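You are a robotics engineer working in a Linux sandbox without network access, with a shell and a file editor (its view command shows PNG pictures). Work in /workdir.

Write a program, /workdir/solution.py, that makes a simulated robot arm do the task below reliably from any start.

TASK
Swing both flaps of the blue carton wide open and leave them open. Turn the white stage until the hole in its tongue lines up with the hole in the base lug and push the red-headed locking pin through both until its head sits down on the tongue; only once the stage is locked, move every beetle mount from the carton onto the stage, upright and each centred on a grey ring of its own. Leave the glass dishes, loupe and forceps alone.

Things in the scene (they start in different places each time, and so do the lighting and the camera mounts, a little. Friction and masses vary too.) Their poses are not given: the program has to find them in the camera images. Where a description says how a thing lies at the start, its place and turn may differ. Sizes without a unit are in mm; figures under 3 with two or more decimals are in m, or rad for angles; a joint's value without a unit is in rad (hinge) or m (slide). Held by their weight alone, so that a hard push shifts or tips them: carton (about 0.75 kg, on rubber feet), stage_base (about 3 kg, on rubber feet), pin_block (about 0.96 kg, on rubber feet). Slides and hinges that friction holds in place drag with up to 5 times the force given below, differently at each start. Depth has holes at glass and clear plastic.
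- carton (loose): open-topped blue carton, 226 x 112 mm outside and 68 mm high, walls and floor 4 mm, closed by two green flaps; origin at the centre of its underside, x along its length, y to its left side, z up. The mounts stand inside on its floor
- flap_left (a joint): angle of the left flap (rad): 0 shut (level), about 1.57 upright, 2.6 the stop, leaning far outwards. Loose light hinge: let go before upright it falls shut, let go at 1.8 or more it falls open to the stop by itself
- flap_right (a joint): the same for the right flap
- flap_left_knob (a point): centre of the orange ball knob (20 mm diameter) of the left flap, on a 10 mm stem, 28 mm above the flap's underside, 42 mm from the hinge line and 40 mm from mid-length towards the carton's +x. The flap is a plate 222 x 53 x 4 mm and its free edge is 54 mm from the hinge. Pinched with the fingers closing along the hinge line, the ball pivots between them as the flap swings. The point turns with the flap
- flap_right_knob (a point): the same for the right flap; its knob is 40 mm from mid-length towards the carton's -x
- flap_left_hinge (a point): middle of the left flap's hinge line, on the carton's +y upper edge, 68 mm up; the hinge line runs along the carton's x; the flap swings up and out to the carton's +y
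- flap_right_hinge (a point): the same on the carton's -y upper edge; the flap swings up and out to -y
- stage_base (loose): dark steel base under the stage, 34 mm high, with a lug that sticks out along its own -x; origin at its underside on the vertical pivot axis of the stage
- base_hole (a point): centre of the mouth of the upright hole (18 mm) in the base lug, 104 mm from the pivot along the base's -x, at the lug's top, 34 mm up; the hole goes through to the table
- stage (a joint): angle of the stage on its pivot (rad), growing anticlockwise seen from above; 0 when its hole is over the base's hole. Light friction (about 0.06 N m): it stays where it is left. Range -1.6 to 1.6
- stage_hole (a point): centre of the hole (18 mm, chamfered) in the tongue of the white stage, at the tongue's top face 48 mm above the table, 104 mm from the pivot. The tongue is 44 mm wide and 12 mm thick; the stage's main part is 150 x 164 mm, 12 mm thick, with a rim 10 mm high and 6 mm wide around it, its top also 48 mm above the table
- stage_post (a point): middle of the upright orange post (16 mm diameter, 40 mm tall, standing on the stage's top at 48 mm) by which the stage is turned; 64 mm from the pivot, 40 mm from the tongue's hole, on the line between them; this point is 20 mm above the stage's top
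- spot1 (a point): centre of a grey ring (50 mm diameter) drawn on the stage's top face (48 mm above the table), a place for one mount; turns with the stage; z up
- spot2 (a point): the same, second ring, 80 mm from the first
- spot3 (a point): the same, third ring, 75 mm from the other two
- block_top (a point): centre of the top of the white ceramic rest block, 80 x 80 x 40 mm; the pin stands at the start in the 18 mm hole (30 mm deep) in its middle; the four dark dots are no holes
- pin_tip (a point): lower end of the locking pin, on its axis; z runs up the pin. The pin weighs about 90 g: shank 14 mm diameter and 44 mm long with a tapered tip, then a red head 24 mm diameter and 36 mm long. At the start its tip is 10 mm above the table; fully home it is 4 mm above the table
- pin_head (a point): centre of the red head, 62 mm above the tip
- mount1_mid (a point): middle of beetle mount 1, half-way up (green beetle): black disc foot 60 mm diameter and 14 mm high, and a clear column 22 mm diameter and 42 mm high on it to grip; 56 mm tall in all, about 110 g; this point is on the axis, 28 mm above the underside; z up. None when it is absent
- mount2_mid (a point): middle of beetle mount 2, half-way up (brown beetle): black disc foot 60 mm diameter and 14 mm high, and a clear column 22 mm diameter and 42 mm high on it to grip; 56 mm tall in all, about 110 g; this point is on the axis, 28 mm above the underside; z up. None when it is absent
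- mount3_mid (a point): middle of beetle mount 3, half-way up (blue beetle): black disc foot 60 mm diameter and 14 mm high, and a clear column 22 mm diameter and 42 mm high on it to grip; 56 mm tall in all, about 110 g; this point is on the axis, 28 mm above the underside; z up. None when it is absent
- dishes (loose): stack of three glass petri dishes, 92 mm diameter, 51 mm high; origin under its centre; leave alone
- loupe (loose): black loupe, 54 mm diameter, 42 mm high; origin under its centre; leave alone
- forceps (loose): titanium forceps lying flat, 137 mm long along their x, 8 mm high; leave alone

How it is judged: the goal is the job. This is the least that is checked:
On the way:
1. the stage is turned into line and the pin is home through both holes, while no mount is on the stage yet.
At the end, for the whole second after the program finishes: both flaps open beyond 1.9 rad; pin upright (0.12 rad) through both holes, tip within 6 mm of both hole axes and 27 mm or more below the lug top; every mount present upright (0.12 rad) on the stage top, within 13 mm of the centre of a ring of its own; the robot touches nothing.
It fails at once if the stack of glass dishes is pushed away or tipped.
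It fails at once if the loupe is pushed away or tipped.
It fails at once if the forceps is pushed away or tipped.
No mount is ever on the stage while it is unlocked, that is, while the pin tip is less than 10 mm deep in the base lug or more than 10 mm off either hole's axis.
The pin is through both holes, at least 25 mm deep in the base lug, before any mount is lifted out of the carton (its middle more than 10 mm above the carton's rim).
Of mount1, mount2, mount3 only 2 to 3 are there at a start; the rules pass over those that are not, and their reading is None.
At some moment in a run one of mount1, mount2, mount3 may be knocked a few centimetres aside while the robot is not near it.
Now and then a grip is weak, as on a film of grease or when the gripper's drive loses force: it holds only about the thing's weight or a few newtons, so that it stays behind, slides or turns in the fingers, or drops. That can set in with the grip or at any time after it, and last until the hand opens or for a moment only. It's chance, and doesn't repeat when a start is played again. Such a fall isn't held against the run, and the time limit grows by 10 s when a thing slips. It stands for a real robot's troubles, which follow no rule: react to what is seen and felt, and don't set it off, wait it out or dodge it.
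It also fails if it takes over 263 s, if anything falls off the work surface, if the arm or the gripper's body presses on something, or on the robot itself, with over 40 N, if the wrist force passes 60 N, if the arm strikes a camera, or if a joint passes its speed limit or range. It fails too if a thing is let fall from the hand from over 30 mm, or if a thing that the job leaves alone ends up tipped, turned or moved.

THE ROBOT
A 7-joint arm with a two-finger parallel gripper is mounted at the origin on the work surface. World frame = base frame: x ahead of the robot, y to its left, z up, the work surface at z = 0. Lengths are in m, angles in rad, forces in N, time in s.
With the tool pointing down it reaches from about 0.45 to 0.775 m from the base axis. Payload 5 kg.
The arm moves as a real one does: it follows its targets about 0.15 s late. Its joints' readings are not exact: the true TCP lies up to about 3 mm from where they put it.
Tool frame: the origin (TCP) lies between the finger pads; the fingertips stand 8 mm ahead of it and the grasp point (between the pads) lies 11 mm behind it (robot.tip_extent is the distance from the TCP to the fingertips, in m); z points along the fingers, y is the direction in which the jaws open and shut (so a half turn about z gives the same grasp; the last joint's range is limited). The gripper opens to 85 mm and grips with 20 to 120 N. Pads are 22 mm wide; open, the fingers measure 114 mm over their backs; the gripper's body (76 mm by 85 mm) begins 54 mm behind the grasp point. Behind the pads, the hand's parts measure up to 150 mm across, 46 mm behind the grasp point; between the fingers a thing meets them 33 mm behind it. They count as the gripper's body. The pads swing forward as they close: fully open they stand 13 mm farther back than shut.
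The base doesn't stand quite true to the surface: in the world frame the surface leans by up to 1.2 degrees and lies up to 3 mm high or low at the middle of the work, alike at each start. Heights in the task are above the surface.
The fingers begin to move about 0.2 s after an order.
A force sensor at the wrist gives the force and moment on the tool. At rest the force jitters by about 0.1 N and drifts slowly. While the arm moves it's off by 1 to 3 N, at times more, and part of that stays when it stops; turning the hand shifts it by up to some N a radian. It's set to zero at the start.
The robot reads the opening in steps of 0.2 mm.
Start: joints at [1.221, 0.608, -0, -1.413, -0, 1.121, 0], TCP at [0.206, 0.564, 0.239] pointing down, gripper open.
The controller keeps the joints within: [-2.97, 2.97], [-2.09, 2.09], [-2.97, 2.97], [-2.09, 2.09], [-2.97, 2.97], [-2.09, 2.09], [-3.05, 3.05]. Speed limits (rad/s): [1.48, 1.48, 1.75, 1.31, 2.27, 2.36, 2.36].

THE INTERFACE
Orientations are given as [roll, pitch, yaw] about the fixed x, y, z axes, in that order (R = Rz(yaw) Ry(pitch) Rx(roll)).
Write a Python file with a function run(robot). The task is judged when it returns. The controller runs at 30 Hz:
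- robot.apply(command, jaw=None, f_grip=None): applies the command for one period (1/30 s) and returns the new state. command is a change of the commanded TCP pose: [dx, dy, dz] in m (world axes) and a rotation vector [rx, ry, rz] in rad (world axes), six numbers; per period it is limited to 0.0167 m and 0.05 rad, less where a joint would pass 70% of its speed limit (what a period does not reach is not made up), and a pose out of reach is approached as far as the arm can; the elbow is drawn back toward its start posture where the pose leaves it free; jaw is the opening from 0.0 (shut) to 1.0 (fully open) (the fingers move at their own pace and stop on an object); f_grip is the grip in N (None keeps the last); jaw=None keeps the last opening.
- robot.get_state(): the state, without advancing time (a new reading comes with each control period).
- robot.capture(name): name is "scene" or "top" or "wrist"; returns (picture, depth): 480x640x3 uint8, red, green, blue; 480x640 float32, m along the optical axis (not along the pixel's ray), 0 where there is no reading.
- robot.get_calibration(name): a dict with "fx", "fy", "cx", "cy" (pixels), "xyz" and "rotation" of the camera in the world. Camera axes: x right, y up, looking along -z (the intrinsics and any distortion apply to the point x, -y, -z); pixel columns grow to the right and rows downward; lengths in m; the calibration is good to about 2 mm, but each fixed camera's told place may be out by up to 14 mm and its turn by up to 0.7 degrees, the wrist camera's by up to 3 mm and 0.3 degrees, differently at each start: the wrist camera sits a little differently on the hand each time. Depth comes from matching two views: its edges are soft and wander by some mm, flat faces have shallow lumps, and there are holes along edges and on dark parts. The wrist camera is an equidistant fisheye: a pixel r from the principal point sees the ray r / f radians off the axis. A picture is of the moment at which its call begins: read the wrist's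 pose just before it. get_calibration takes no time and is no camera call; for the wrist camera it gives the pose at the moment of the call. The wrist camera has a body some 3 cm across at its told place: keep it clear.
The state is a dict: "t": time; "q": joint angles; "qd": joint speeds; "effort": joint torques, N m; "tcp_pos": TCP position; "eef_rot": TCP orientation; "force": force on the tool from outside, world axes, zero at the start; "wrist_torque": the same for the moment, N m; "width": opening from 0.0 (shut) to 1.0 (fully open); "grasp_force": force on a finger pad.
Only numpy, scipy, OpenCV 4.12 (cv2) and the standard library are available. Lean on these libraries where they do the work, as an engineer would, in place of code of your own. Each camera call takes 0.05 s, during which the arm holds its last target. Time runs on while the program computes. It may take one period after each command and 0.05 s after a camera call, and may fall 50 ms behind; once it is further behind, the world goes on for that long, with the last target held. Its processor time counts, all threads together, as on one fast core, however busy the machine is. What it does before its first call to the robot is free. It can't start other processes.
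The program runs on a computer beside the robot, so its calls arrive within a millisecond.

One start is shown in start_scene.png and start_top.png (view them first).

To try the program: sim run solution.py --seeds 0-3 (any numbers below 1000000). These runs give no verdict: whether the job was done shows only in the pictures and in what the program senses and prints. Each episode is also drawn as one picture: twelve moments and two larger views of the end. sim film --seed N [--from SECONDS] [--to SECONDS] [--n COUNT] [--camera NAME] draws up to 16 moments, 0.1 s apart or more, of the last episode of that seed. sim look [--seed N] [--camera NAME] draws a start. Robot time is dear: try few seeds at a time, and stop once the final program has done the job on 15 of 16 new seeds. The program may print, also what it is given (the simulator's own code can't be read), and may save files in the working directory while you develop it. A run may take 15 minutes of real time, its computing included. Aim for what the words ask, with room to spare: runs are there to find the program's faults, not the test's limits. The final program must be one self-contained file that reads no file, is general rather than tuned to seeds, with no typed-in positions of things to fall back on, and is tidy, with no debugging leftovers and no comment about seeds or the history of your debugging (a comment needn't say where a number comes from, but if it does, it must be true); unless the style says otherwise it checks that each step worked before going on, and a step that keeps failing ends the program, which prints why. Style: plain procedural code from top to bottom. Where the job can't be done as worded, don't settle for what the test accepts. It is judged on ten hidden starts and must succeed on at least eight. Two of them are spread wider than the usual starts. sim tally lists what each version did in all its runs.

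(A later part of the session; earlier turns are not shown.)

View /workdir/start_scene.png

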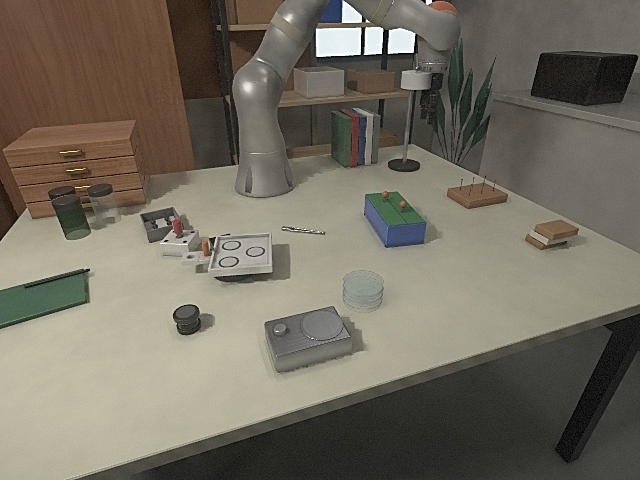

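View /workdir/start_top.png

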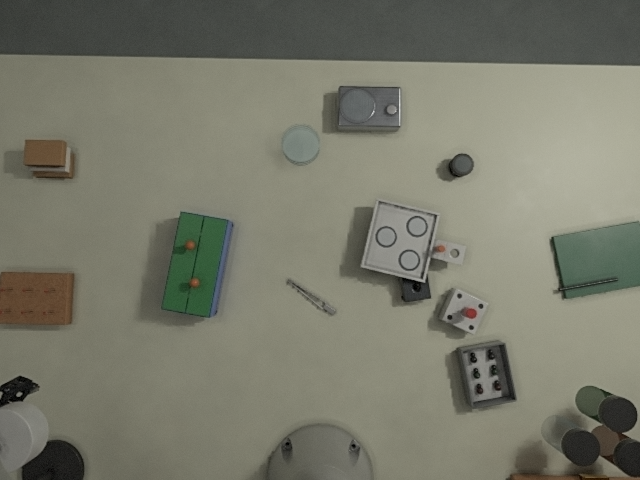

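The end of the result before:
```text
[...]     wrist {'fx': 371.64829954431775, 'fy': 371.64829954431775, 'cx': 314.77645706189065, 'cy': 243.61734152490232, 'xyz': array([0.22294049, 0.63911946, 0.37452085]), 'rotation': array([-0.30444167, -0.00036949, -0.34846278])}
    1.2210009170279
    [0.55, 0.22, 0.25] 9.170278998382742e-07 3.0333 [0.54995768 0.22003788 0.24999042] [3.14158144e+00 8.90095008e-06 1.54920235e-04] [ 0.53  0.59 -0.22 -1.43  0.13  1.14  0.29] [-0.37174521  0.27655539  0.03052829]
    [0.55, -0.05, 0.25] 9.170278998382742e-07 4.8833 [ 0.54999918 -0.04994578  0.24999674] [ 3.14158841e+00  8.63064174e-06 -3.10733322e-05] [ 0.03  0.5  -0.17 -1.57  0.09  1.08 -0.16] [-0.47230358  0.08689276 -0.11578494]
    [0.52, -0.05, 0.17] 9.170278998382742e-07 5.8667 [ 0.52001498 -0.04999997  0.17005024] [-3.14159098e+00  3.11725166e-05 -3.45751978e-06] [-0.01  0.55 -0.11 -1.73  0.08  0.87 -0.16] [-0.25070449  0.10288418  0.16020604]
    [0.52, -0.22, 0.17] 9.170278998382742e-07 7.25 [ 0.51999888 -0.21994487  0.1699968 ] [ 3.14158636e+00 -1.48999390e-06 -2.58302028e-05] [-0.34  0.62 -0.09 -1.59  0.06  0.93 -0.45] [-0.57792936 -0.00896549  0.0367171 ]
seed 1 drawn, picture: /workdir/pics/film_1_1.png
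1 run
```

```bash
cd /workdir; python3 -c "
import cv2,numpy as np,pickle
o=pickle.load(open('d/probe.pkl','rb'))
rows=[]
for k in ['w1','w2','w3','w4']:
    c,im,d,st=o[k]; print(c)
    dd=cv2.applyColorMap(np.clip((d-0.1)/0.35*255,0,255).astype('u1'),cv2.COLORMAP_TURBO); dd[d==0]=0
    rows.append(np.vstack([im[...,::-1],dd]))
cv2.imwrite('m.png',np.hstack(rows[:2]));cv2.imwrite('m2.png',np.hstack(rows[2:]))
"
```

View /workdir/m.png

View /workdir/m2.png

View /workdir/pics/film_1_1.png

```text
{'fx': 371.64829954431775, 'fy': 371.64829954431775, 'cx': 314.77645706189065, 'cy': 243.61734152490232, 'xyz': array([0.62678774, 0.22964065, 0.38519   ]), 'rotation': array([-3.04444580e-01, -3.80999222e-04, -1.56930916e+00])}
{'fx': 371.64829954431775, 'fy': 371.64829954431775, 'cx': 314.77645706189065, 'cy': 243.61734152490232, 'xyz': array([ 0.62683163, -0.04035677,  0.38519758]), 'rotation': array([-3.04440454e-01, -3.73102343e-04, -1.56949422e+00])}
{'fx': 371.64829954431775, 'fy': 371.64829954431775, 'cx': 314.77645706189065, 'cy': 243.61734152490232, 'xyz': array([ 0.5968502 , -0.04041069,  0.30524927]), 'rotation': array([-3.04463568e-01, -3.68561052e-04, -1.56946617e+00])}
{'fx': 371.64829954431775, 'fy': 371.64829954431775, 'cx': 314.77645706189065, 'cy': 243.61734152490232, 'xyz': array([ 0.59682967, -0.2103565 ,  0.30519762]), 'rotation': array([-3.04432239e-01, -3.76000827e-04, -1.56949133e+00])}
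```

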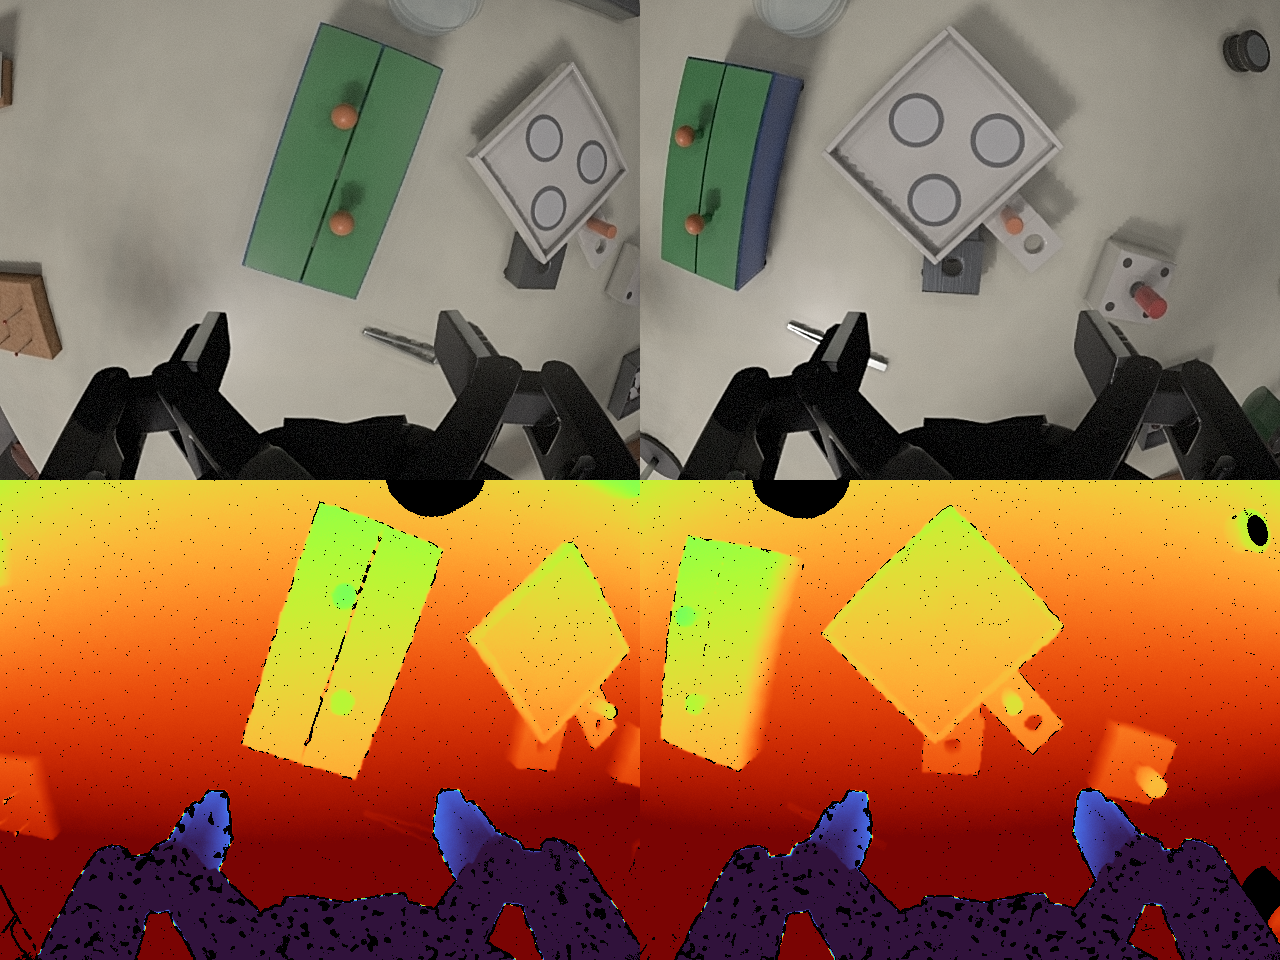

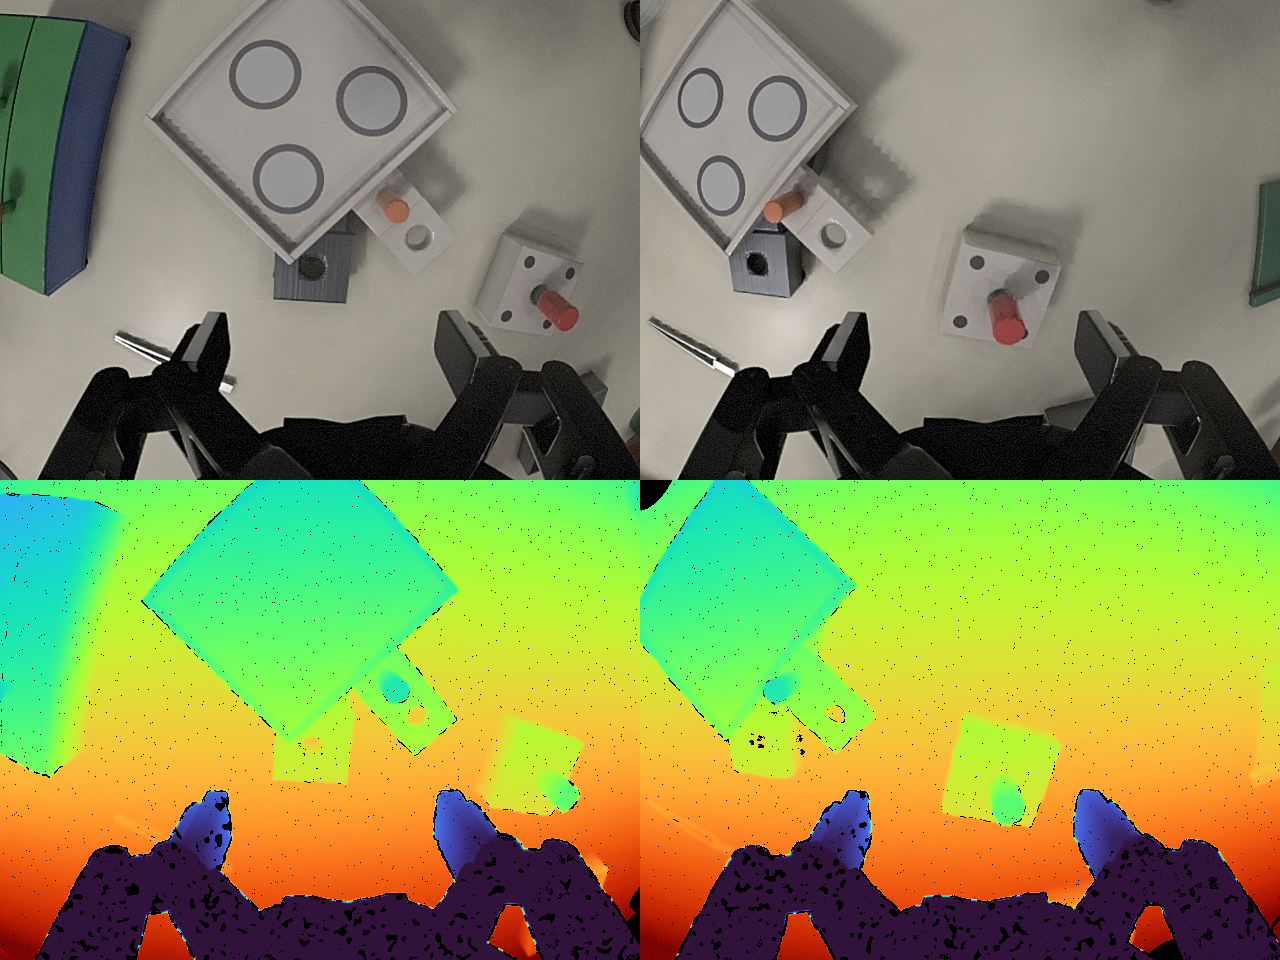

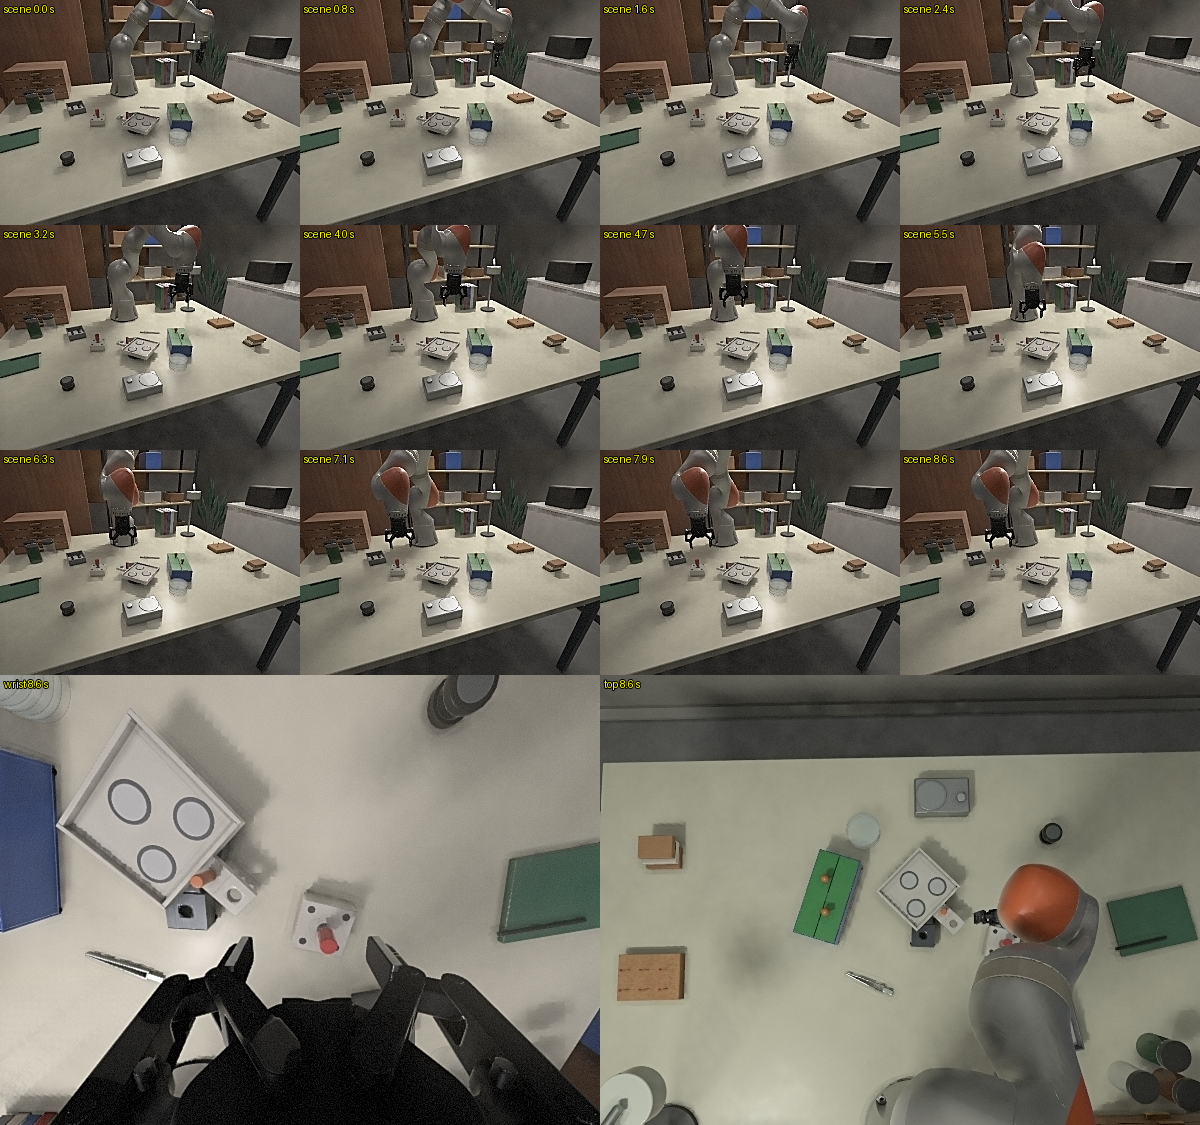

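```bash
cd /workdir; cat > an.py <<'E'
import cv2,numpy as np,pickle
from scipy.spatial.transform import Rotation as Rot
o=pickle.load(open('d/probe.pkl','rb'))
def cloud(c,d,fish):
    v,u=np.mgrid[:480,:640]; x=(u-c['cx'])/c['fx']; y=(v-c['cy'])/c['fy']
    if fish:
        r=np.hypot(x,y)+1e-9; k=np.tan(r)/r; x=x*k;y=y*k
    R=Rot.from_euler('xyz',c['rotation']).as_matrix()
    return (np.dstack([x,-y,-np.ones_like(x)])*d[...,None])@R.T+c['xyz']
def proj(c,P):
    R=Rot.from_euler('xyz',c['rotation']).as_matrix(); q=(P-c['xyz'])@R; x,y,z=q[...,0],-q[...,1],-q[...,2]
    r=np.hypot(x,y)+1e-12; k=np.arctan2(r,z)/r
    return (c['cx']+c['fx']*k*x).astype('f4'),(c['cy']+c['fy']*k*y).astype('f4')
ims=[];orth=[]
for k in ['top','w1','w2','w3','w4']:
    c,im,d,st=o[k]; P=cloud(c,d,k!='top'); m=(d>0)&(abs(P[...,2])<0.03)
    Q=P[m]
    A=np.c_[Q[:,0]-.55,Q[:,1],np.ones(len(Q))]; w=np.ones(len(Q),bool)
    for t in (.01,.005,.003,.003):
        p=np.linalg.lstsq(A[w],Q[w,2],rcond=None)[0]; w=abs(A@p-Q[:,2])<t
    print(k,p,np.std((A@p-Q[:,2])[w]))
    H=P[...,2]-(p[0]*(P[...,0]-.55)+p[1]*P[...,1]+p[2])
    hist,e=np.histogram(H[d>0],np.arange(.02,.12,.001)); print([(round(e[i]+.0005,4),hist[i]) for i in range(1,len(hist)-1) if hist[i]>=hist[i-1] and hist[i]>hist[i+1] and hist[i]>100])
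    dd=cv2.applyColorMap(np.clip(H/0.01*255+128,0,255).astype('u1'),cv2.COLORMAP_TURBO); ims.append(dd)
    if k in('w2','w3'):
      for h in (.048,.034):
        yy,xx=np.meshgrid(.15-np.arange(600)*.0005-.02,.76-np.arange(600)*.0005)
        G=np.dstack([xx,yy,h+p[0]*(xx-.55)+p[1]*yy+p[2]]); orth.append(cv2.remap(im[...,::-1].copy(),*proj(c,G),cv2.INTER_CUBIC))
cv2.imwrite('m.png',np.vstack([np.hstack(ims[:2]),np.hstack(ims[2:4])]))
cv2.imwrite('m2.png',np.vstack([np.hstack(orth[:2]),np.hstack(orth[2:4])]))
E
python3 an.py
```

View /workdir/m.png

View /workdir/m2.png

```text
top [ 0.01030428  0.02050148 -0.00920796] 0.0015980018426541567
[(np.float64(0.0235), np.int64(291)), (np.float64(0.0305), np.int64(703)), (np.float64(0.0365), np.int64(328)), (np.float64(0.0465), np.int64(863)), (np.float64(0.0485), np.int64(880)), (np.float64(0.0555), np.int64(170)), (np.float64(0.0605), np.int64(202)), (np.float64(0.0625), np.int64(193)), (np.float64(0.0725), np.int64(619)), (np.float64(0.1165), np.int64(447))]
w1 [ 0.01061804  0.01292865 -0.00138172] 0.0008335427520998997
[(np.float64(0.0235), np.int64(258)), (np.float64(0.0255), np.int64(250)), (np.float64(0.0295), np.int64(1331)), (np.float64(0.0345), np.int64(668)), (np.float64(0.0405), np.int64(367)), (np.float64(0.0445), np.int64(232)), (np.float64(0.0485), np.int64(5927)), (np.float64(0.0565), np.int64(853)), (np.float64(0.0725), np.int64(13789)), (np.float64(0.1055), np.int64(161))]
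w2 [ 0.01171058  0.01327224 -0.00058977] 0.0008337261246600437
[(np.float64(0.0225), np.int64(225)), (np.float64(0.0245), np.int64(220)), (np.float64(0.0275), np.int64(235)), (np.float64(0.0305), np.int64(246)), (np.float64(0.0345), np.int64(1210)), (np.float64(0.0405), np.int64(1693)), (np.float64(0.0485), np.int64(11628)), (np.float64(0.0565), np.int64(1330)), (np.float64(0.0625), np.int64(154)), (np.float64(0.0725), np.int64(7493)), (np.float64(0.0885), np.int64(138))]
w3 [ 0.0115453   0.01292569 -0.00072298] 0.0007559040274101671
[(np.float64(0.0215), np.int64(317)), (np.float64(0.0255), np.int64(307)), (np.float64(0.0295), np.int64(337)), (np.float64(0.0345), np.int64(2211)), (np.float64(0.0405), np.int64(2423)), (np.float64(0.0485), np.int64(20124)), (np.float64(0.0575), np.int64(2163)), (np.float64(0.0635), np.int64(250)), (np.float64(0.0685), np.int64(446)), (np.float64(0.0725), np.int64(7297)), (np.float64(0.0885), np.int64(227))]
w4 [ 0.01209329  0.0130737  -0.00020784] 0.0007561146195531994
[(np.float64(0.0215), np.int64(168)), (np.float64(0.0235), np.int64(176)), (np.float64(0.0275), np.int64(200)), (np.float64(0.0295), np.int64(181)), (np.float64(0.0345), np.int64(1653)), (np.float64(0.0405), np.int64(3588)), (np.float64(0.0485), np.int64(12968)), (np.float64(0.0565), np.int64(1432)), (np.float64(0.0905), np.int64(311))]
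```

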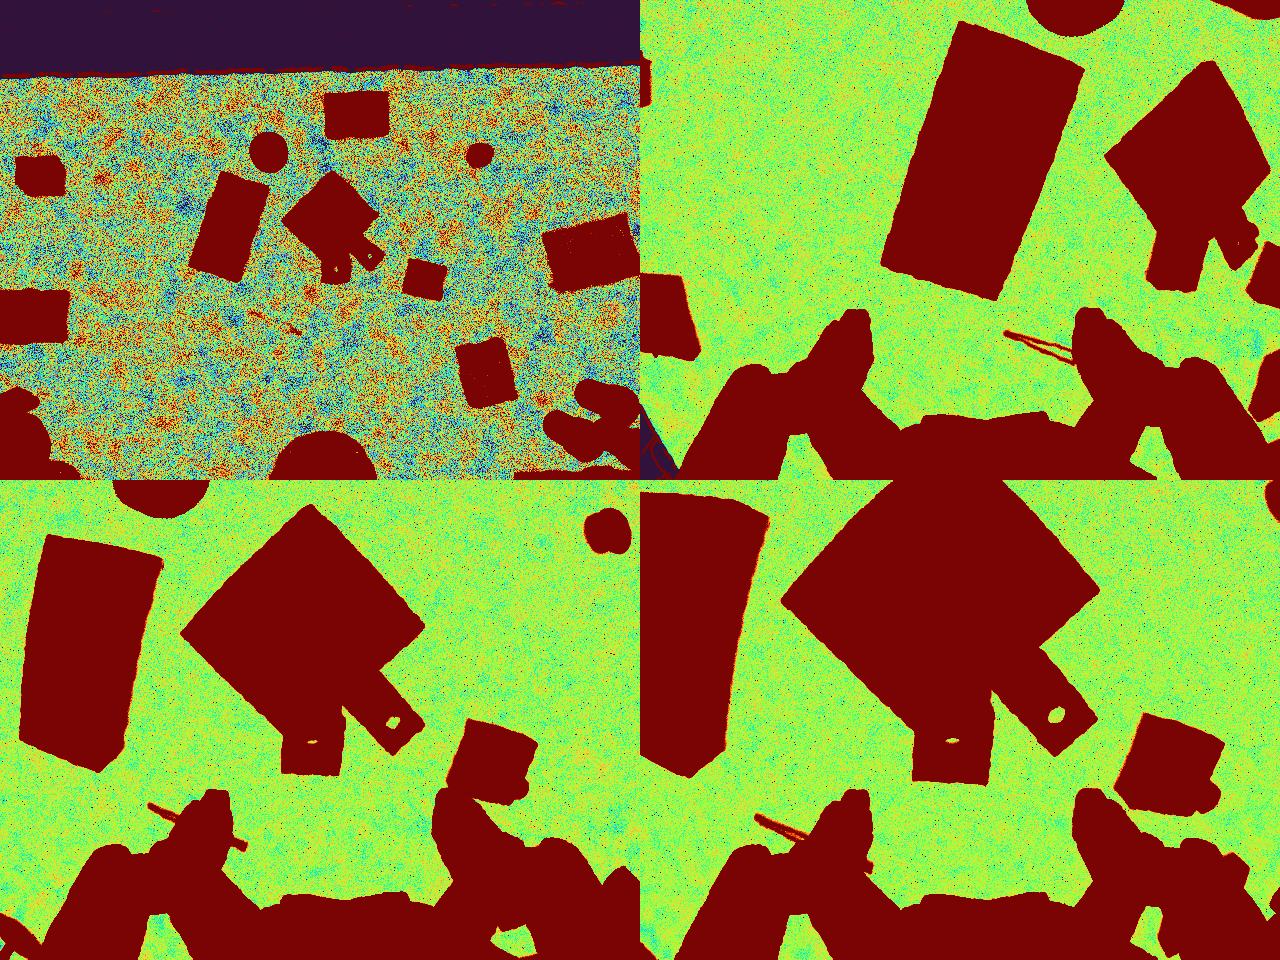

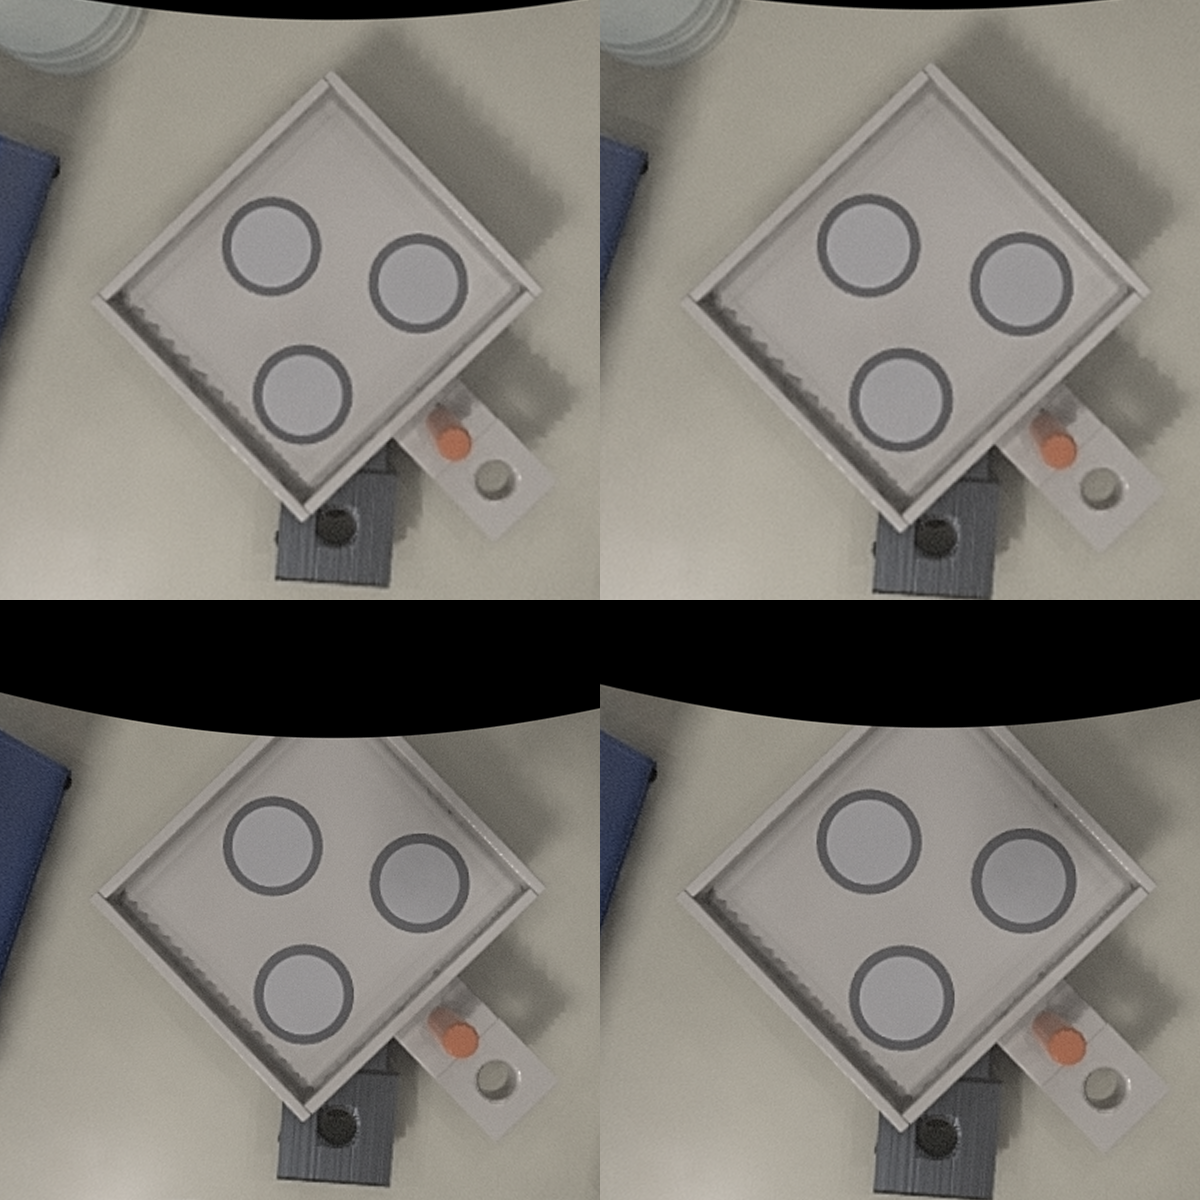

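```bash
cd /workdir; cat > solution.py <<'E'
"""Open the carton, lock the stage with the pin, and move the beetle mounts onto the stage's rings.

All positions are in the table frame: the world frame levelled so that the work surface is z = 0.
A hand pose is [x, y, z, yaw, tilt], where tilt turns the downward hand about its closing axis.
"""
from itertools import permutations
from types import SimpleNamespace

import cv2
import numpy as np
from scipy import ndimage
from scipy.optimize import least_squares
from scipy.spatial.transform import Rotation

DT = 1 / 30
JAW_SPAN = 0.085
UP = np.array([0.0, 0.0, 1.0])
CAMERA_AHEAD = 0.077
TRAVEL_Z = 0.20
TRIES = 4

CARTON_HALF = np.array([0.113, 0.056])
CARTON_RIM, CARTON_WALL = 0.068, 0.004
KNOB_ALONG, KNOB_IN, KNOB_UP = 0.040, 0.042, 0.028
FLAP_RELEASE, FLAP_STOP = 2.2, 2.6

STAGE_TOP, STAGE_RIM, LUG_TOP, POST_TOP = 0.048, 0.058, 0.034, 0.088
HOLE_RADIUS, POST_RADIUS, LUG_HALF = 0.104, 0.064, 0.028
RINGS = np.array([[-0.004, 0.040], [-0.004, -0.040], [0.060, 0.0]])

HEAD_R, HEAD_HALF, HEAD_TO_TIP, HEAD_HOME = 0.012, 0.018, 0.062, 0.066


class StepFailed(Exception):
    """A step kept failing; the message says why."""


# ---------------------------------------------------------------- geometry

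def heading(angle):
    return np.array([np.cos(angle), np.sin(angle)])


def turned(points, angle):
    c, s = np.cos(angle), np.sin(angle)
    return np.asarray(points) @ np.array([[c, s], [-s, c]])


def bearing(vector):
    return np.arctan2(vector[1], vector[0])


def wrapped(angle, period=2 * np.pi):
    return (angle + period / 2) % period - period / 2


def hand_rotation(pose):
    return Rotation.from_euler("xyz", [np.pi, pose[4], pose[3]])


# ---------------------------------------------------------------- motion

def hand_now(rig):
    """Measured TCP position and rotation in the table frame."""
    state = rig.robot.get_state()
    return (rig.table.inv().apply(state["tcp_pos"] - rig.origin),
            rig.table.inv() * Rotation.from_euler("xyz", state["eef_rot"]))


def sync(rig):
    """Take the measured pose of the resting arm as the commanded one."""
    position, rotation = hand_now(rig)
    closing, fingers = rotation.apply([0, 1, 0]), rotation.apply([0, 0, 1])
    yaw = rig.pose[3] + wrapped(bearing(closing) + np.pi / 2 - rig.pose[3])
    rig.pose = np.r_[position, yaw, np.arctan2(-fingers[:2] @ heading(yaw), -fingers[2])]
    rig.rotation = rotation


def step(rig, pose):
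    """Command a pose for one period."""
    rotation = hand_rotation(pose)
    change = np.array([pose[:3] - rig.pose[:3], (rotation * rig.rotation.inv()).as_rotvec()])
    rig.pose, rig.rotation = np.array(pose), rotation
    return rig.robot.apply(rig.table.apply(change).ravel())


def hold(rig, seconds):
    """Keep still; returns the mean force over the last few periods."""
    forces = [step(rig, rig.pose)["force"] for _ in range(max(1, round(seconds / DT)))]
    return np.mean(forces[-3:], axis=0)


def settle(rig):
    for i in range(30):
        if np.abs(step(rig, rig.pose)["qd"]).max() < 0.006 and i >= 4:
            break


def follow(rig, path, seconds, limit=20.0):
    """Follow path(0..1) smoothly; stops and returns False if the force changes by more than limit."""
    rest = rig.robot.get_state()["force"]
    count = max(3, int(np.ceil(seconds / DT)))
    for i in range(1, count + 1):
        state = step(rig, path((1 - np.cos(np.pi * i / count)) / 2))
        if np.linalg.norm(state["force"] - rest) > limit:
            position, _ = hand_now(rig)
            glide(rig, np.r_[position, rig.pose[3:]], 0.5, np.inf)
            return False
    return True


def glide(rig, pose, speed=0.25, limit=20.0):
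    start, change = rig.pose, np.asarray(pose) - rig.pose
    seconds = max(np.linalg.norm(change[:3]) / speed, abs(change[3]) / 0.85, abs(change[4]) / 0.5)
    if limit < np.inf:
        seconds = max(seconds, np.sqrt(np.linalg.norm(change[:3]) / 0.3))
    return follow(rig, lambda s: start + s * change, seconds, limit)


def move(rig, pose, speed=0.25):
    """Move through free space and come to rest at the pose; False if blocked or out of reach."""
    for _ in range(3):
        free = glide(rig, pose, speed)
        settle(rig)
        sync(rig)
        if not free:
            return False
        error = np.abs(rig.pose - pose)
        if error[:3].max() < 0.0005 and error[3:].max() < 0.005:
            return True
    return False


def rise(rig, z, speed=0.2):
    if rig.pose[2] < z:
        glide(rig, np.r_[rig.pose[:2], z, rig.pose[3:]], speed, 35.0)


def travel(rig, pose):
    """Go to a pose by way of a safe height."""
    rise(rig, min(TRAVEL_Z, max(pose[2], 0.15)))
    if pose[2] < 0.15:
        glide(rig, np.r_[pose[:2], 0.15, pose[3:]])
    return move(rig, pose)


def nearest_yaw(rig, yaw, xy):
    """Of yaw and its half turns, the one nearest the present that the last joint can reach."""
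    options = yaw + np.pi * np.arange(-3, 4)
    options = options[np.abs(options - bearing(xy)) < 2.4]
    return options[np.argmin(np.abs(options - rig.pose[3]))]


def set_jaw(rig, opening, force=None):
    """Order an opening and wait until the fingers stop; returns the opening reached."""
    widths = [rig.robot.apply(np.zeros(6), jaw=opening / JAW_SPAN, f_grip=force)["width"]]
    while len(widths) < 75 and (len(widths) < 12 or np.ptp(widths[-4:]) > 0.003):
        widths.append(step(rig, rig.pose)["width"])
    return widths[-1] * JAW_SPAN


def order_jaw(rig, opening):
    rig.robot.apply(np.zeros(6), jaw=opening / JAW_SPAN)


def gap(rig):
    return rig.robot.get_state()["width"] * JAW_SPAN


# ---------------------------------------------------------------- cameras

def pixel_rays(robot, name):
    """Camera-frame ray of every pixel, scaled to unit depth."""
    cal = robot.get_calibration(name)
    row, col = np.mgrid[:480, :640]
    x, y = (col - cal["cx"]) / cal["fx"], (row - cal["cy"]) / cal["fy"]
    r = np.hypot(x, y) + 1e-9
    stretch = np.tan(r) / r if name == "wrist" else 1.0
    return np.dstack([x * stretch, -y * stretch, -np.ones_like(x)]).astype(np.float32)


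def fit_table(points):
    """Unit normal of the work surface and its height at the frame's origin."""
    points = points[(np.abs(points[:, 2]) < 0.04) & (np.hypot(points[:, 0] - 0.5, points[:, 1]) < 0.7)]
    basis = np.c_[points[:, :2], np.ones(len(points))]
    plane = np.array([0.0, 0.0, np.median(points[:, 2])])
    for band in (0.015, 0.008, 0.004, 0.003):
        near = np.abs(basis @ plane - points[:, 2]) < band
        plane = np.linalg.lstsq(basis[near], points[near, 2], rcond=None)[0]
    normal = np.r_[-plane[:2], 1.0]
    return normal / np.linalg.norm(normal), plane[2]


def look(rig, name="wrist"):
    """Take a picture and a point cloud, with the camera's pose levelled against the table it sees."""
    cal = rig.robot.get_calibration(name)
    tcp, hand = hand_now(rig)
    rgb, depth = rig.robot.capture(name)
    eye = rig.table.inv().apply(cal["xyz"] - rig.origin)
    rotation = rig.table.inv() * Rotation.from_euler("xyz", cal["rotation"])
    if name == "wrist":
        eye += hand.apply(rig.camera_shift)
    local = rig.rays[name] * depth[..., None]
    normal, height = fit_table(rotation.apply(local[::5, ::5][depth[::5, ::5] > 0]) + eye)
    eye[2] = normal @ (eye - height * UP)
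    matrix = (Rotation.from_rotvec(np.cross(normal, UP)) * rotation).as_matrix()
    points = local @ matrix.T.astype(np.float32) + eye.astype(np.float32)
    points[depth <= 0] = np.nan
    rgb = cv2.GaussianBlur(rgb, (0, 0), 0.7)
    return SimpleNamespace(name=name, cal=cal, eye=eye, matrix=matrix, rays=rig.rays[name], rgb=rgb,
                           hsv=cv2.cvtColor(rgb, cv2.COLOR_RGB2HSV), points=points,
                           normal=normal, height=height, tcp=tcp, hand=hand)


def look_down_on(rig, xy, z, yaw):
    """Look from straight above a place, as nearly as the arm's reach allows."""
    spot = xy - CAMERA_AHEAD * heading(yaw)
    spot *= np.clip(np.hypot(*spot), 0.42, 0.73) / np.hypot(*spot)
    travel(rig, np.r_[spot, z, yaw, 0.0])
    return look(rig)


def sample(view, image, points):
    """Values of a picture at a two-dimensional array of points in space."""
    local = (points - view.eye) @ view.matrix
    x, y, z = local[..., 0], -local[..., 1], -local[..., 2]
    r = np.hypot(x, y) + 1e-12
    scale = np.arctan2(r, z) / r if view.name == "wrist" else 1 / z
    col = view.cal["cx"] + view.cal["fx"] * scale * x
    row = view.cal["cy"] + view.cal["fy"] * scale * y
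    return cv2.remap(image.astype(np.float32), col.astype(np.float32), row.astype(np.float32), cv2.INTER_LINEAR)


def lifted(xy, z):
    return np.concatenate([xy, np.full(xy.shape[:-1] + (1,), z)], axis=-1)


def level_grid(centre, half, cell, z):
    ticks = np.arange(-half, half + cell / 2, cell)
    return lifted(np.dstack(np.meshgrid(centre[0] + ticks, centre[1] + ticks, indexing="ij")), z)


def colour_mask(view, name):
    low, high, saturation = {"green": (45, 85, 70), "blue": (100, 130, 70),
                             "orange": (5, 18, 105), "red": (-10, 5, 95)}[name]
    hue = (view.hsv[..., 0].astype(np.int16) - low) % 180
    return (hue < high - low) & (view.hsv[..., 1] > saturation) & (view.hsv[..., 2] > 30)


def blobs(mask, least):
    """Connected regions of at least so many cells, largest first."""
    count, labels, stats, _ = cv2.connectedComponentsWithStats(mask.astype(np.uint8))
    order = 1 + np.argsort(-stats[1:count, cv2.CC_STAT_AREA])
    return [labels == i for i in order if stats[i, cv2.CC_STAT_AREA] >= least]


def peaks(score, grid, least, spacing):
    """Places of the local maxima of a score map, best first."""
    rows, cols = np.nonzero((score >= least) & (score == ndimage.maximum_filter(score, spacing)))
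    order = np.argsort(-score[rows, cols])
    return grid[rows[order], cols[order], :2]


def correlate(image, template):
    pad = len(template) // 2
    padded = cv2.copyMakeBorder(image, pad, pad, pad, pad, cv2.BORDER_REPLICATE)
    return cv2.matchTemplate(padded, template.astype(np.float32), cv2.TM_CCOEFF_NORMED)


# ---------------------------------------------------------------- carton

def find_shut_carton(view, centre, half, cell):
    """Centre and yaw of the shut carton, from its green flaps."""
    top = CARTON_RIM + CARTON_WALL
    grid = level_grid(centre, half, cell, top)
    green = colour_mask(view, "green") & ~(np.abs(view.points[..., 2] - top) > 0.015)
    mask = ndimage.binary_closing(sample(view, green, grid) > 0.5, iterations=round(0.005 / cell))
    for blob in blobs(mask, 0.012 / cell ** 2):
        middle, size, angle = cv2.minAreaRect(grid[blob][:, :2].astype(np.float32) * 1000)
        if abs(max(size) - 222) < 20 and abs(min(size) - 110) < 20:
            yaw = np.radians(angle) + (np.pi / 2 if size[1] > size[0] else 0.0)
            return SimpleNamespace(centre=np.array(middle) / 1000, yaw=wrapped(yaw, np.pi))
    raise StepFailed("the shut carton is not to be seen")


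def flap_point(carton, side, angle, along, inward, above):
    """A point fixed to a flap (side +1 left, -1 right) when it stands at an angle."""
    across, z = turned([inward, above], angle)
    xy = carton.centre + turned([side * along, side * (CARTON_HALF[1] - across)], carton.yaw)
    return np.r_[xy, CARTON_RIM + z]


def find_knob(view, carton, side):
    """Centre of the knob of a shut flap."""
    expected = flap_point(carton, side, 0.0, KNOB_ALONG, KNOB_IN, KNOB_UP)
    grid = level_grid(expected, 0.03, 0.0005, expected[2])
    found = blobs(sample(view, colour_mask(view, "orange"), grid) > 0.5, 500)
    if not found:
        raise StepFailed("the knob of a shut flap is not to be seen")
    return np.r_[np.array(cv2.minEnclosingCircle(grid[found[0]][:, :2].astype(np.float32) * 1000)[0]) / 1000, expected[2]]


def calibrate(rig, carton):
    """Look at the carton with the hand turned both ways, to get the table frame and the camera's offset."""
    views, middles = [], []
    for turn in (np.pi / 2, -np.pi / 2):
        travel(rig, np.r_[carton.centre, TRAVEL_Z, carton.yaw + turn, 0.0])
        view = look(rig)
        seen = find_shut_carton(view, carton.centre, 0.17, 0.001)
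        seen.yaw = carton.yaw + wrapped(seen.yaw - carton.yaw, np.pi)
        views.append(view)
        middles.append((find_knob(view, seen, 1) + find_knob(view, seen, -1)) / 2)
    normal = np.mean([view.normal for view in views], axis=0)
    heights = [view.height - view.normal[:2] @ carton.centre / view.normal[2] for view in views]
    rig.table = Rotation.from_rotvec(np.cross(UP, normal))
    rig.origin = np.r_[carton.centre, np.mean(heights)] - rig.table.apply(np.r_[carton.centre, 0.0])
    slant = [(view.eye[2] - middle[2]) * np.zeros(3) for view, middle in zip(views, middles)]
    rig.camera_shift = views[0].hand.inv().apply((middles[1] - middles[0]) / 2) * [1, 1, 0]
    sync(rig)
    print("calib", rig.camera_shift, [v.normal for v in views], heights)


def flap_is_open(view, carton, side):
    """Whether the flap's plate is seen where it lies at its stop."""
    places = np.array([[flap_point(carton, side, FLAP_STOP, along, inward, 0.0)
                        for along in np.linspace(-0.07, 0.07, 9)] for inward in (0.025, 0.035, 0.045)])
    heights = sample(view, view.points[..., 2], places)
    print("flap", side, np.nanmedian(heights - places[..., 2]), np.mean(np.abs(heights - places[..., 2]) < 0.012))
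    return np.mean(np.abs(heights - places[..., 2]) < 0.012) > 0.5


def swing_flap(rig, carton, side, knob):
    """Pinch the knob and carry it round the hinge until the flap leans outwards."""
    yaw = rig.pose[3]
    outward = side * heading(carton.yaw + np.pi / 2)
    offset = knob - flap_point(carton, side, 0.0, KNOB_ALONG, KNOB_IN, KNOB_UP)

    def path(s):
        pose = np.r_[flap_point(carton, side, s * FLAP_RELEASE, KNOB_ALONG, KNOB_IN, KNOB_UP) + offset,
                     yaw, 0.35 * s * np.sign(outward @ heading(yaw))]
        pose[:3] += hand_rotation(pose).apply([0, 0, 0.005])
        return pose

    order_jaw(rig, 0.045)
    glide(rig, path(0.0) + [0, 0, 0.04, 0, 0])
    if move(rig, path(0.0), 0.1) and set_jaw(rig, 0.0, 25.0) > 0.012:
        follow(rig, path, 2.4, 15.0)
        settle(rig)
    set_jaw(rig, 0.045)
    glide(rig, rig.pose + np.r_[outward * 0.08 * abs(rig.pose[4]), 0.045, 0, 0], 0.12)


def open_flaps(rig, carton):
    view = look(rig)
    carton = find_shut_carton(view, carton.centre, 0.17, 0.001)
    above = np.r_[carton.centre, TRAVEL_Z, nearest_yaw(rig, carton.yaw + np.pi / 2, carton.centre), 0.0]
    print("carton", carton, [turned(find_knob(view, carton, s)[:2] - carton.centre, -carton.yaw) for s in (1, -1)])
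    for side in (1, -1):
        for _ in range(TRIES):
            swing_flap(rig, carton, side, find_knob(view, carton, side))
            travel(rig, above)
            view = look(rig)
            if flap_is_open(view, carton, side):
                break
        else:
            raise StepFailed("a flap does not stay open")
    return carton


# ---------------------------------------------------------------- stage

def find_stage(view, centre, half, cell):
    """Pivot and yaw of the empty stage, from its three rings; the tongue points along its -x."""
    grid = level_grid(centre, half, cell, STAGE_TOP)
    radius = np.linalg.norm(level_grid([0, 0], round(0.029 / cell) * cell, cell, 0.0), axis=2)
    template = np.clip((np.abs(radius - 0.023) - 0.002) / cell + 0.5, 0, 1)
    score = correlate(sample(view, view.rgb[..., 1], grid), template)
    found = peaks(score, grid, 0.4, round(0.03 / cell))[:8]
    best = None
    for triple in permutations(found, 3):
        seen, model = triple - np.mean(triple, axis=0), RINGS - RINGS.mean(axis=0)
        yaw = np.angle(np.vdot(model @ [1, 1j], seen @ [1, 1j]))
        pivot = np.mean(triple - turned(RINGS, yaw), axis=0)
        if np.abs(turned(model, yaw) - seen).max() > 0.006:
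            continue
        post = level_grid(pivot - POST_RADIUS * heading(yaw), 0.008, 0.002, POST_TOP - 0.005)
        orange = sample(view, colour_mask(view, "orange"), post).mean()
        if best is None or orange > best.orange:
            best = SimpleNamespace(pivot=pivot, yaw=yaw, rings=np.array(triple), orange=orange)
    if best is None or best.orange < 0.1:
        raise StepFailed("the stage is not to be seen")
    return best


def find_lug(view, stage):
    """Rough yaw of the base, from the points at the height of its lug."""
    local = turned(view.points[::2, ::2, :2] - stage.pivot, -stage.yaw)
    radius = np.linalg.norm(local, axis=2)
    lug = (np.abs(view.points[::2, ::2, 2] - LUG_TOP) < 0.003) & (radius > 0.105) & (radius < 0.13)
    angles = np.arctan2(-local[lug][:, 1], -local[lug][:, 0])
    options = np.arange(-1.7, 1.7, 0.01)
    offsets = np.abs(angles - options[:, None])
    support = (offsets < 0.24).sum(axis=1)
    if support.max() < 10:
        raise StepFailed("the base lug is not to be seen")
    return stage.yaw + np.mean(options[support >= 0.97 * support.max()])


def refine_lug(view, stage, yaw):
    """Yaw of the base, from the two side edges of its lug."""
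    options = yaw + np.arange(-0.12, 0.12, 0.002)
    along = np.linspace(-0.128, -0.095, 23)
    colours = np.log(view.rgb.astype(np.float32) + 10)
    score = np.zeros(len(options))
    for side in (1, -1):
        inner, outer = (sample(view, colours, lifted(np.array(
            [stage.pivot + turned(np.c_[along, np.full(23, side * (LUG_HALF + d))], option) for option in options]),
            LUG_TOP)) for d in (-0.001, 0.001))
        score += np.clip(outer - inner, -0.5, 0.5)[..., 0].mean(axis=1)
    print("lug", yaw, options[np.argmax(score)], score.max())
    return options[np.argmax(ndimage.gaussian_filter1d(score, 2))]


def turn_stage(rig, stage, base_yaw):
    """Hold the post and carry it round the pivot."""
    turn = wrapped(base_yaw - stage.yaw)
    yaw = nearest_yaw(rig, stage.yaw + turn / 2, stage.pivot) - turn / 2

    def path(s):
        return np.r_[stage.pivot - POST_RADIUS * heading(stage.yaw + s * turn), 0.075, yaw + s * turn, 0.0]

    order_jaw(rig, 0.045)
    glide(rig, path(0.0) + [0, 0, 0.045, 0, 0])
    if move(rig, path(0.0), 0.1) and set_jaw(rig, 0.0, 30.0) > 0.01:
        follow(rig, path, 0.6 + 1.6 * abs(turn), 25.0)
        settle(rig)
    set_jaw(rig, 0.045)
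    rise(rig, 0.12)


def align_stage(rig, stage):
    """Turn the stage until its hole is over the lug's; returns the stage as last seen."""
    view = look_down_on(rig, stage.pivot, 0.22, bearing(stage.pivot))
    stage = find_stage(view, stage.pivot, 0.13, 0.0007)
    base_yaw = find_lug(view, stage)
    for _ in range(TRIES + 1):
        view = look_down_on(rig, stage.pivot - 0.08 * heading(base_yaw), 0.20, wrapped(base_yaw))
        stage = find_stage(view, stage.pivot, 0.12, 0.0005)
        base_yaw = refine_lug(view, stage, base_yaw)
        print("stage", stage.pivot, stage.yaw, base_yaw, turned(stage.rings - stage.pivot, -stage.yaw).round(4).tolist())
        if abs(wrapped(base_yaw - stage.yaw)) * HOLE_RADIUS < 0.0015:
            return stage
        turn_stage(rig, stage, base_yaw)
    raise StepFailed("the stage does not come into line with the lug")


# ---------------------------------------------------------------- the job

def run(robot):
    cv2.setNumThreads(1)
    rig = SimpleNamespace(robot=robot, table=Rotation.identity(), origin=np.zeros(3), camera_shift=np.zeros(3),
                          pose=np.zeros(5), rotation=None,
                          rays={name: pixel_rays(robot, name) for name in ("top", "wrist")})
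    sync(rig)
    try:
        overview = look(rig, "top")
        carton = find_shut_carton(overview, [0.55, 0.0], 0.6, 0.002)
        stage = find_stage(overview, [0.55, 0.0], 0.5, 0.002)
        calibrate(rig, carton)
        carton = open_flaps(rig, carton)
        stage = align_stage(rig, stage)
        red = colour_mask(overview, "red") & (np.abs(overview.points[..., 2] - 0.07) < 0.04) & (overview.points[..., 0] > 0.2)
        pin = np.median(overview.points[blobs(red, 10)[0]], axis=0)
        print(pin)
        look_down_on(rig, pin[:2], 0.18, 0.0)
        travel(rig, np.r_[pin[:2], 0.13, 0, 0]); look(rig)
        look_down_on(rig, carton.centre, 0.2, carton.yaw + np.pi / 2)
        look_down_on(rig, carton.centre, 0.15, carton.yaw + np.pi / 2)
        travel(rig, np.r_[0.2, 0.56, 0.24, 1.2, 0]); look(rig, "top")
    except StepFailed as reason:
        print(f"Stopped: {reason}.")
E
cat > dev.py <<'E'
import numpy as np, pickle, time, os, traceback, types, hashlib
def run(robot):
    S=types.ModuleType('S'); exec(compile(open('/workdir/solution.py').read(),'solution.py','exec'),S.__dict__)
    log=[];views=[]
    class R:
        tip_extent=robot.tip_extent
        get_state=staticmethod(robot.get_state); capture=staticmethod(robot.capture); get_calibration=staticmethod(robot.get_calibration)
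        def apply(self,c,jaw=None,f_grip=None):
            s=robot.apply(c,jaw=jaw,f_grip=f_grip); log.append(np.r_[s['t'],s['tcp_pos'],s['force'],s['width']*85,s['grasp_force'],s['q'],c[:3]]); return s
    lk=S.look
    def look(rig,name='wrist'):
        v=lk(rig,name); d=dict(v.__dict__); d['t']=robot.get_state()['t']; d['points']=v.points; d.pop('rays'); d.pop('hsv'); views.append(d); return v
    S.look=look
    def pr(*a): print(f"[{robot.get_state()['t']:.1f} v{len(views)-1}]",*a)
    S.print=pr
    np.set_printoptions(precision=4,suppress=True,linewidth=200)
    key=hashlib.md5(robot.get_calibration('top')['xyz'].tobytes()).hexdigest()[:4]
    print('key',key)
    if os.path.exists('/workdir/hook.py'): exec(open('/workdir/hook.py').read(),dict(S=S,robot=robot,np=np,pr=pr,R=R,key=key))
    try: S.run(R())
    except Exception: print(traceback.format_exc())
    pickle.dump((np.array(log),views),open(f'/workdir/d/{key}.pkl','wb'))
E
cat > u.py <<'E'
import pickle,numpy as np,cv2,solution as S
from types import SimpleNamespace as N
np.set_printoptions(precision=4,suppress=True,linewidth=200)
def load(k):
    log,vs=pickle.load(open(f'd/{k}.pkl','rb')); out=[]
    for v in vs:
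        v=N(**v); v.hsv=cv2.cvtColor(v.rgb,cv2.COLOR_RGB2HSV)
        v.rays=S.pixel_rays(N(get_calibration=lambda n:v.cal),v.name); out.append(v)
    return log,out
def hmap(v,top=0.12):
    h=v.points[...,2]; d=cv2.applyColorMap(np.clip(np.nan_to_num(h)/top*255,0,255).astype('u1'),cv2.COLORMAP_TURBO); d[np.isnan(h)]=0; return d
def bgr(v): return v.rgb[...,::-1].copy()
def sheet(ims,n=3,f='m.png'):
    ims=[np.clip(i,0,255).astype('u1') for i in ims]
    while len(ims)%n: ims.append(ims[0]*0)
    cv2.imwrite(f,np.vstack([np.hstack(ims[i:i+n]) for i in range(0,len(ims),n)]))
E
sim run dev.py --seeds 1-2
```

```text
seed 1: ran (20.8 s, 0.18 s of it while the program computed)
  peaks (forces smoothed over 0.04 s; joint_speed as a share of its limit): {'wrist_N': 12.13, 'joint_speed': 0.7}
  printed:
    key 650d
    [8.1 v2] calib [0.001  0.0018 0.    ] [array([-0.011 , -0.0104,  0.9999]), array([-0.0144, -0.0136,  0.9998])] [np.float64(0.001610458937517701), np.float64(0.0015617694117785168)]
    [8.2 v3] carton namespace(centre=array([0.5996, 0.2056]), yaw=np.float64(-0.3217506060462503)) [array([0.0392, 0.014 ]), array([-0.0414, -0.0119])]
    [19.5 v4] flap 1 0.0014410053580685978 0.48148148148148145
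    [19.5 v4] Stopped: the knob of a shut flap is not to be seen.
seed 2: ran (19.52 s, 0.47 s of it while the program computed)
  peaks (forces smoothed over 0.04 s; joint_speed as a share of its limit): {'wrist_N': 10.77, 'joint_speed': 0.7}
  printed:
    key 2fe9
    [7.5 v2] calib [ 0.0022 -0.0004  0.    ] [array([-0.0145, -0.0111,  0.9998]), array([-0.0098, -0.012 ,  0.9999])] [np.float64(0.00020950605644606997), np.float64(0.00018117022434178606)]
    [7.6 v3] carton namespace(centre=array([0.4817, 0.3539]), yaw=np.float64(0.07796662917175423)) [array([0.0406, 0.0157]), array([-0.04  , -0.0114])]
    [18.2 v4] flap 1 0.00038252170580174716 0.48148148148148145
    [18.2 v4] Stopped: the knob of a shut flap is not to be seen.
seed 1 drawn, picture: /workdir/pics/film_3_1.png
seed 2 drawn, picture: /workdir/pics/film_3_2.png
2 run
```

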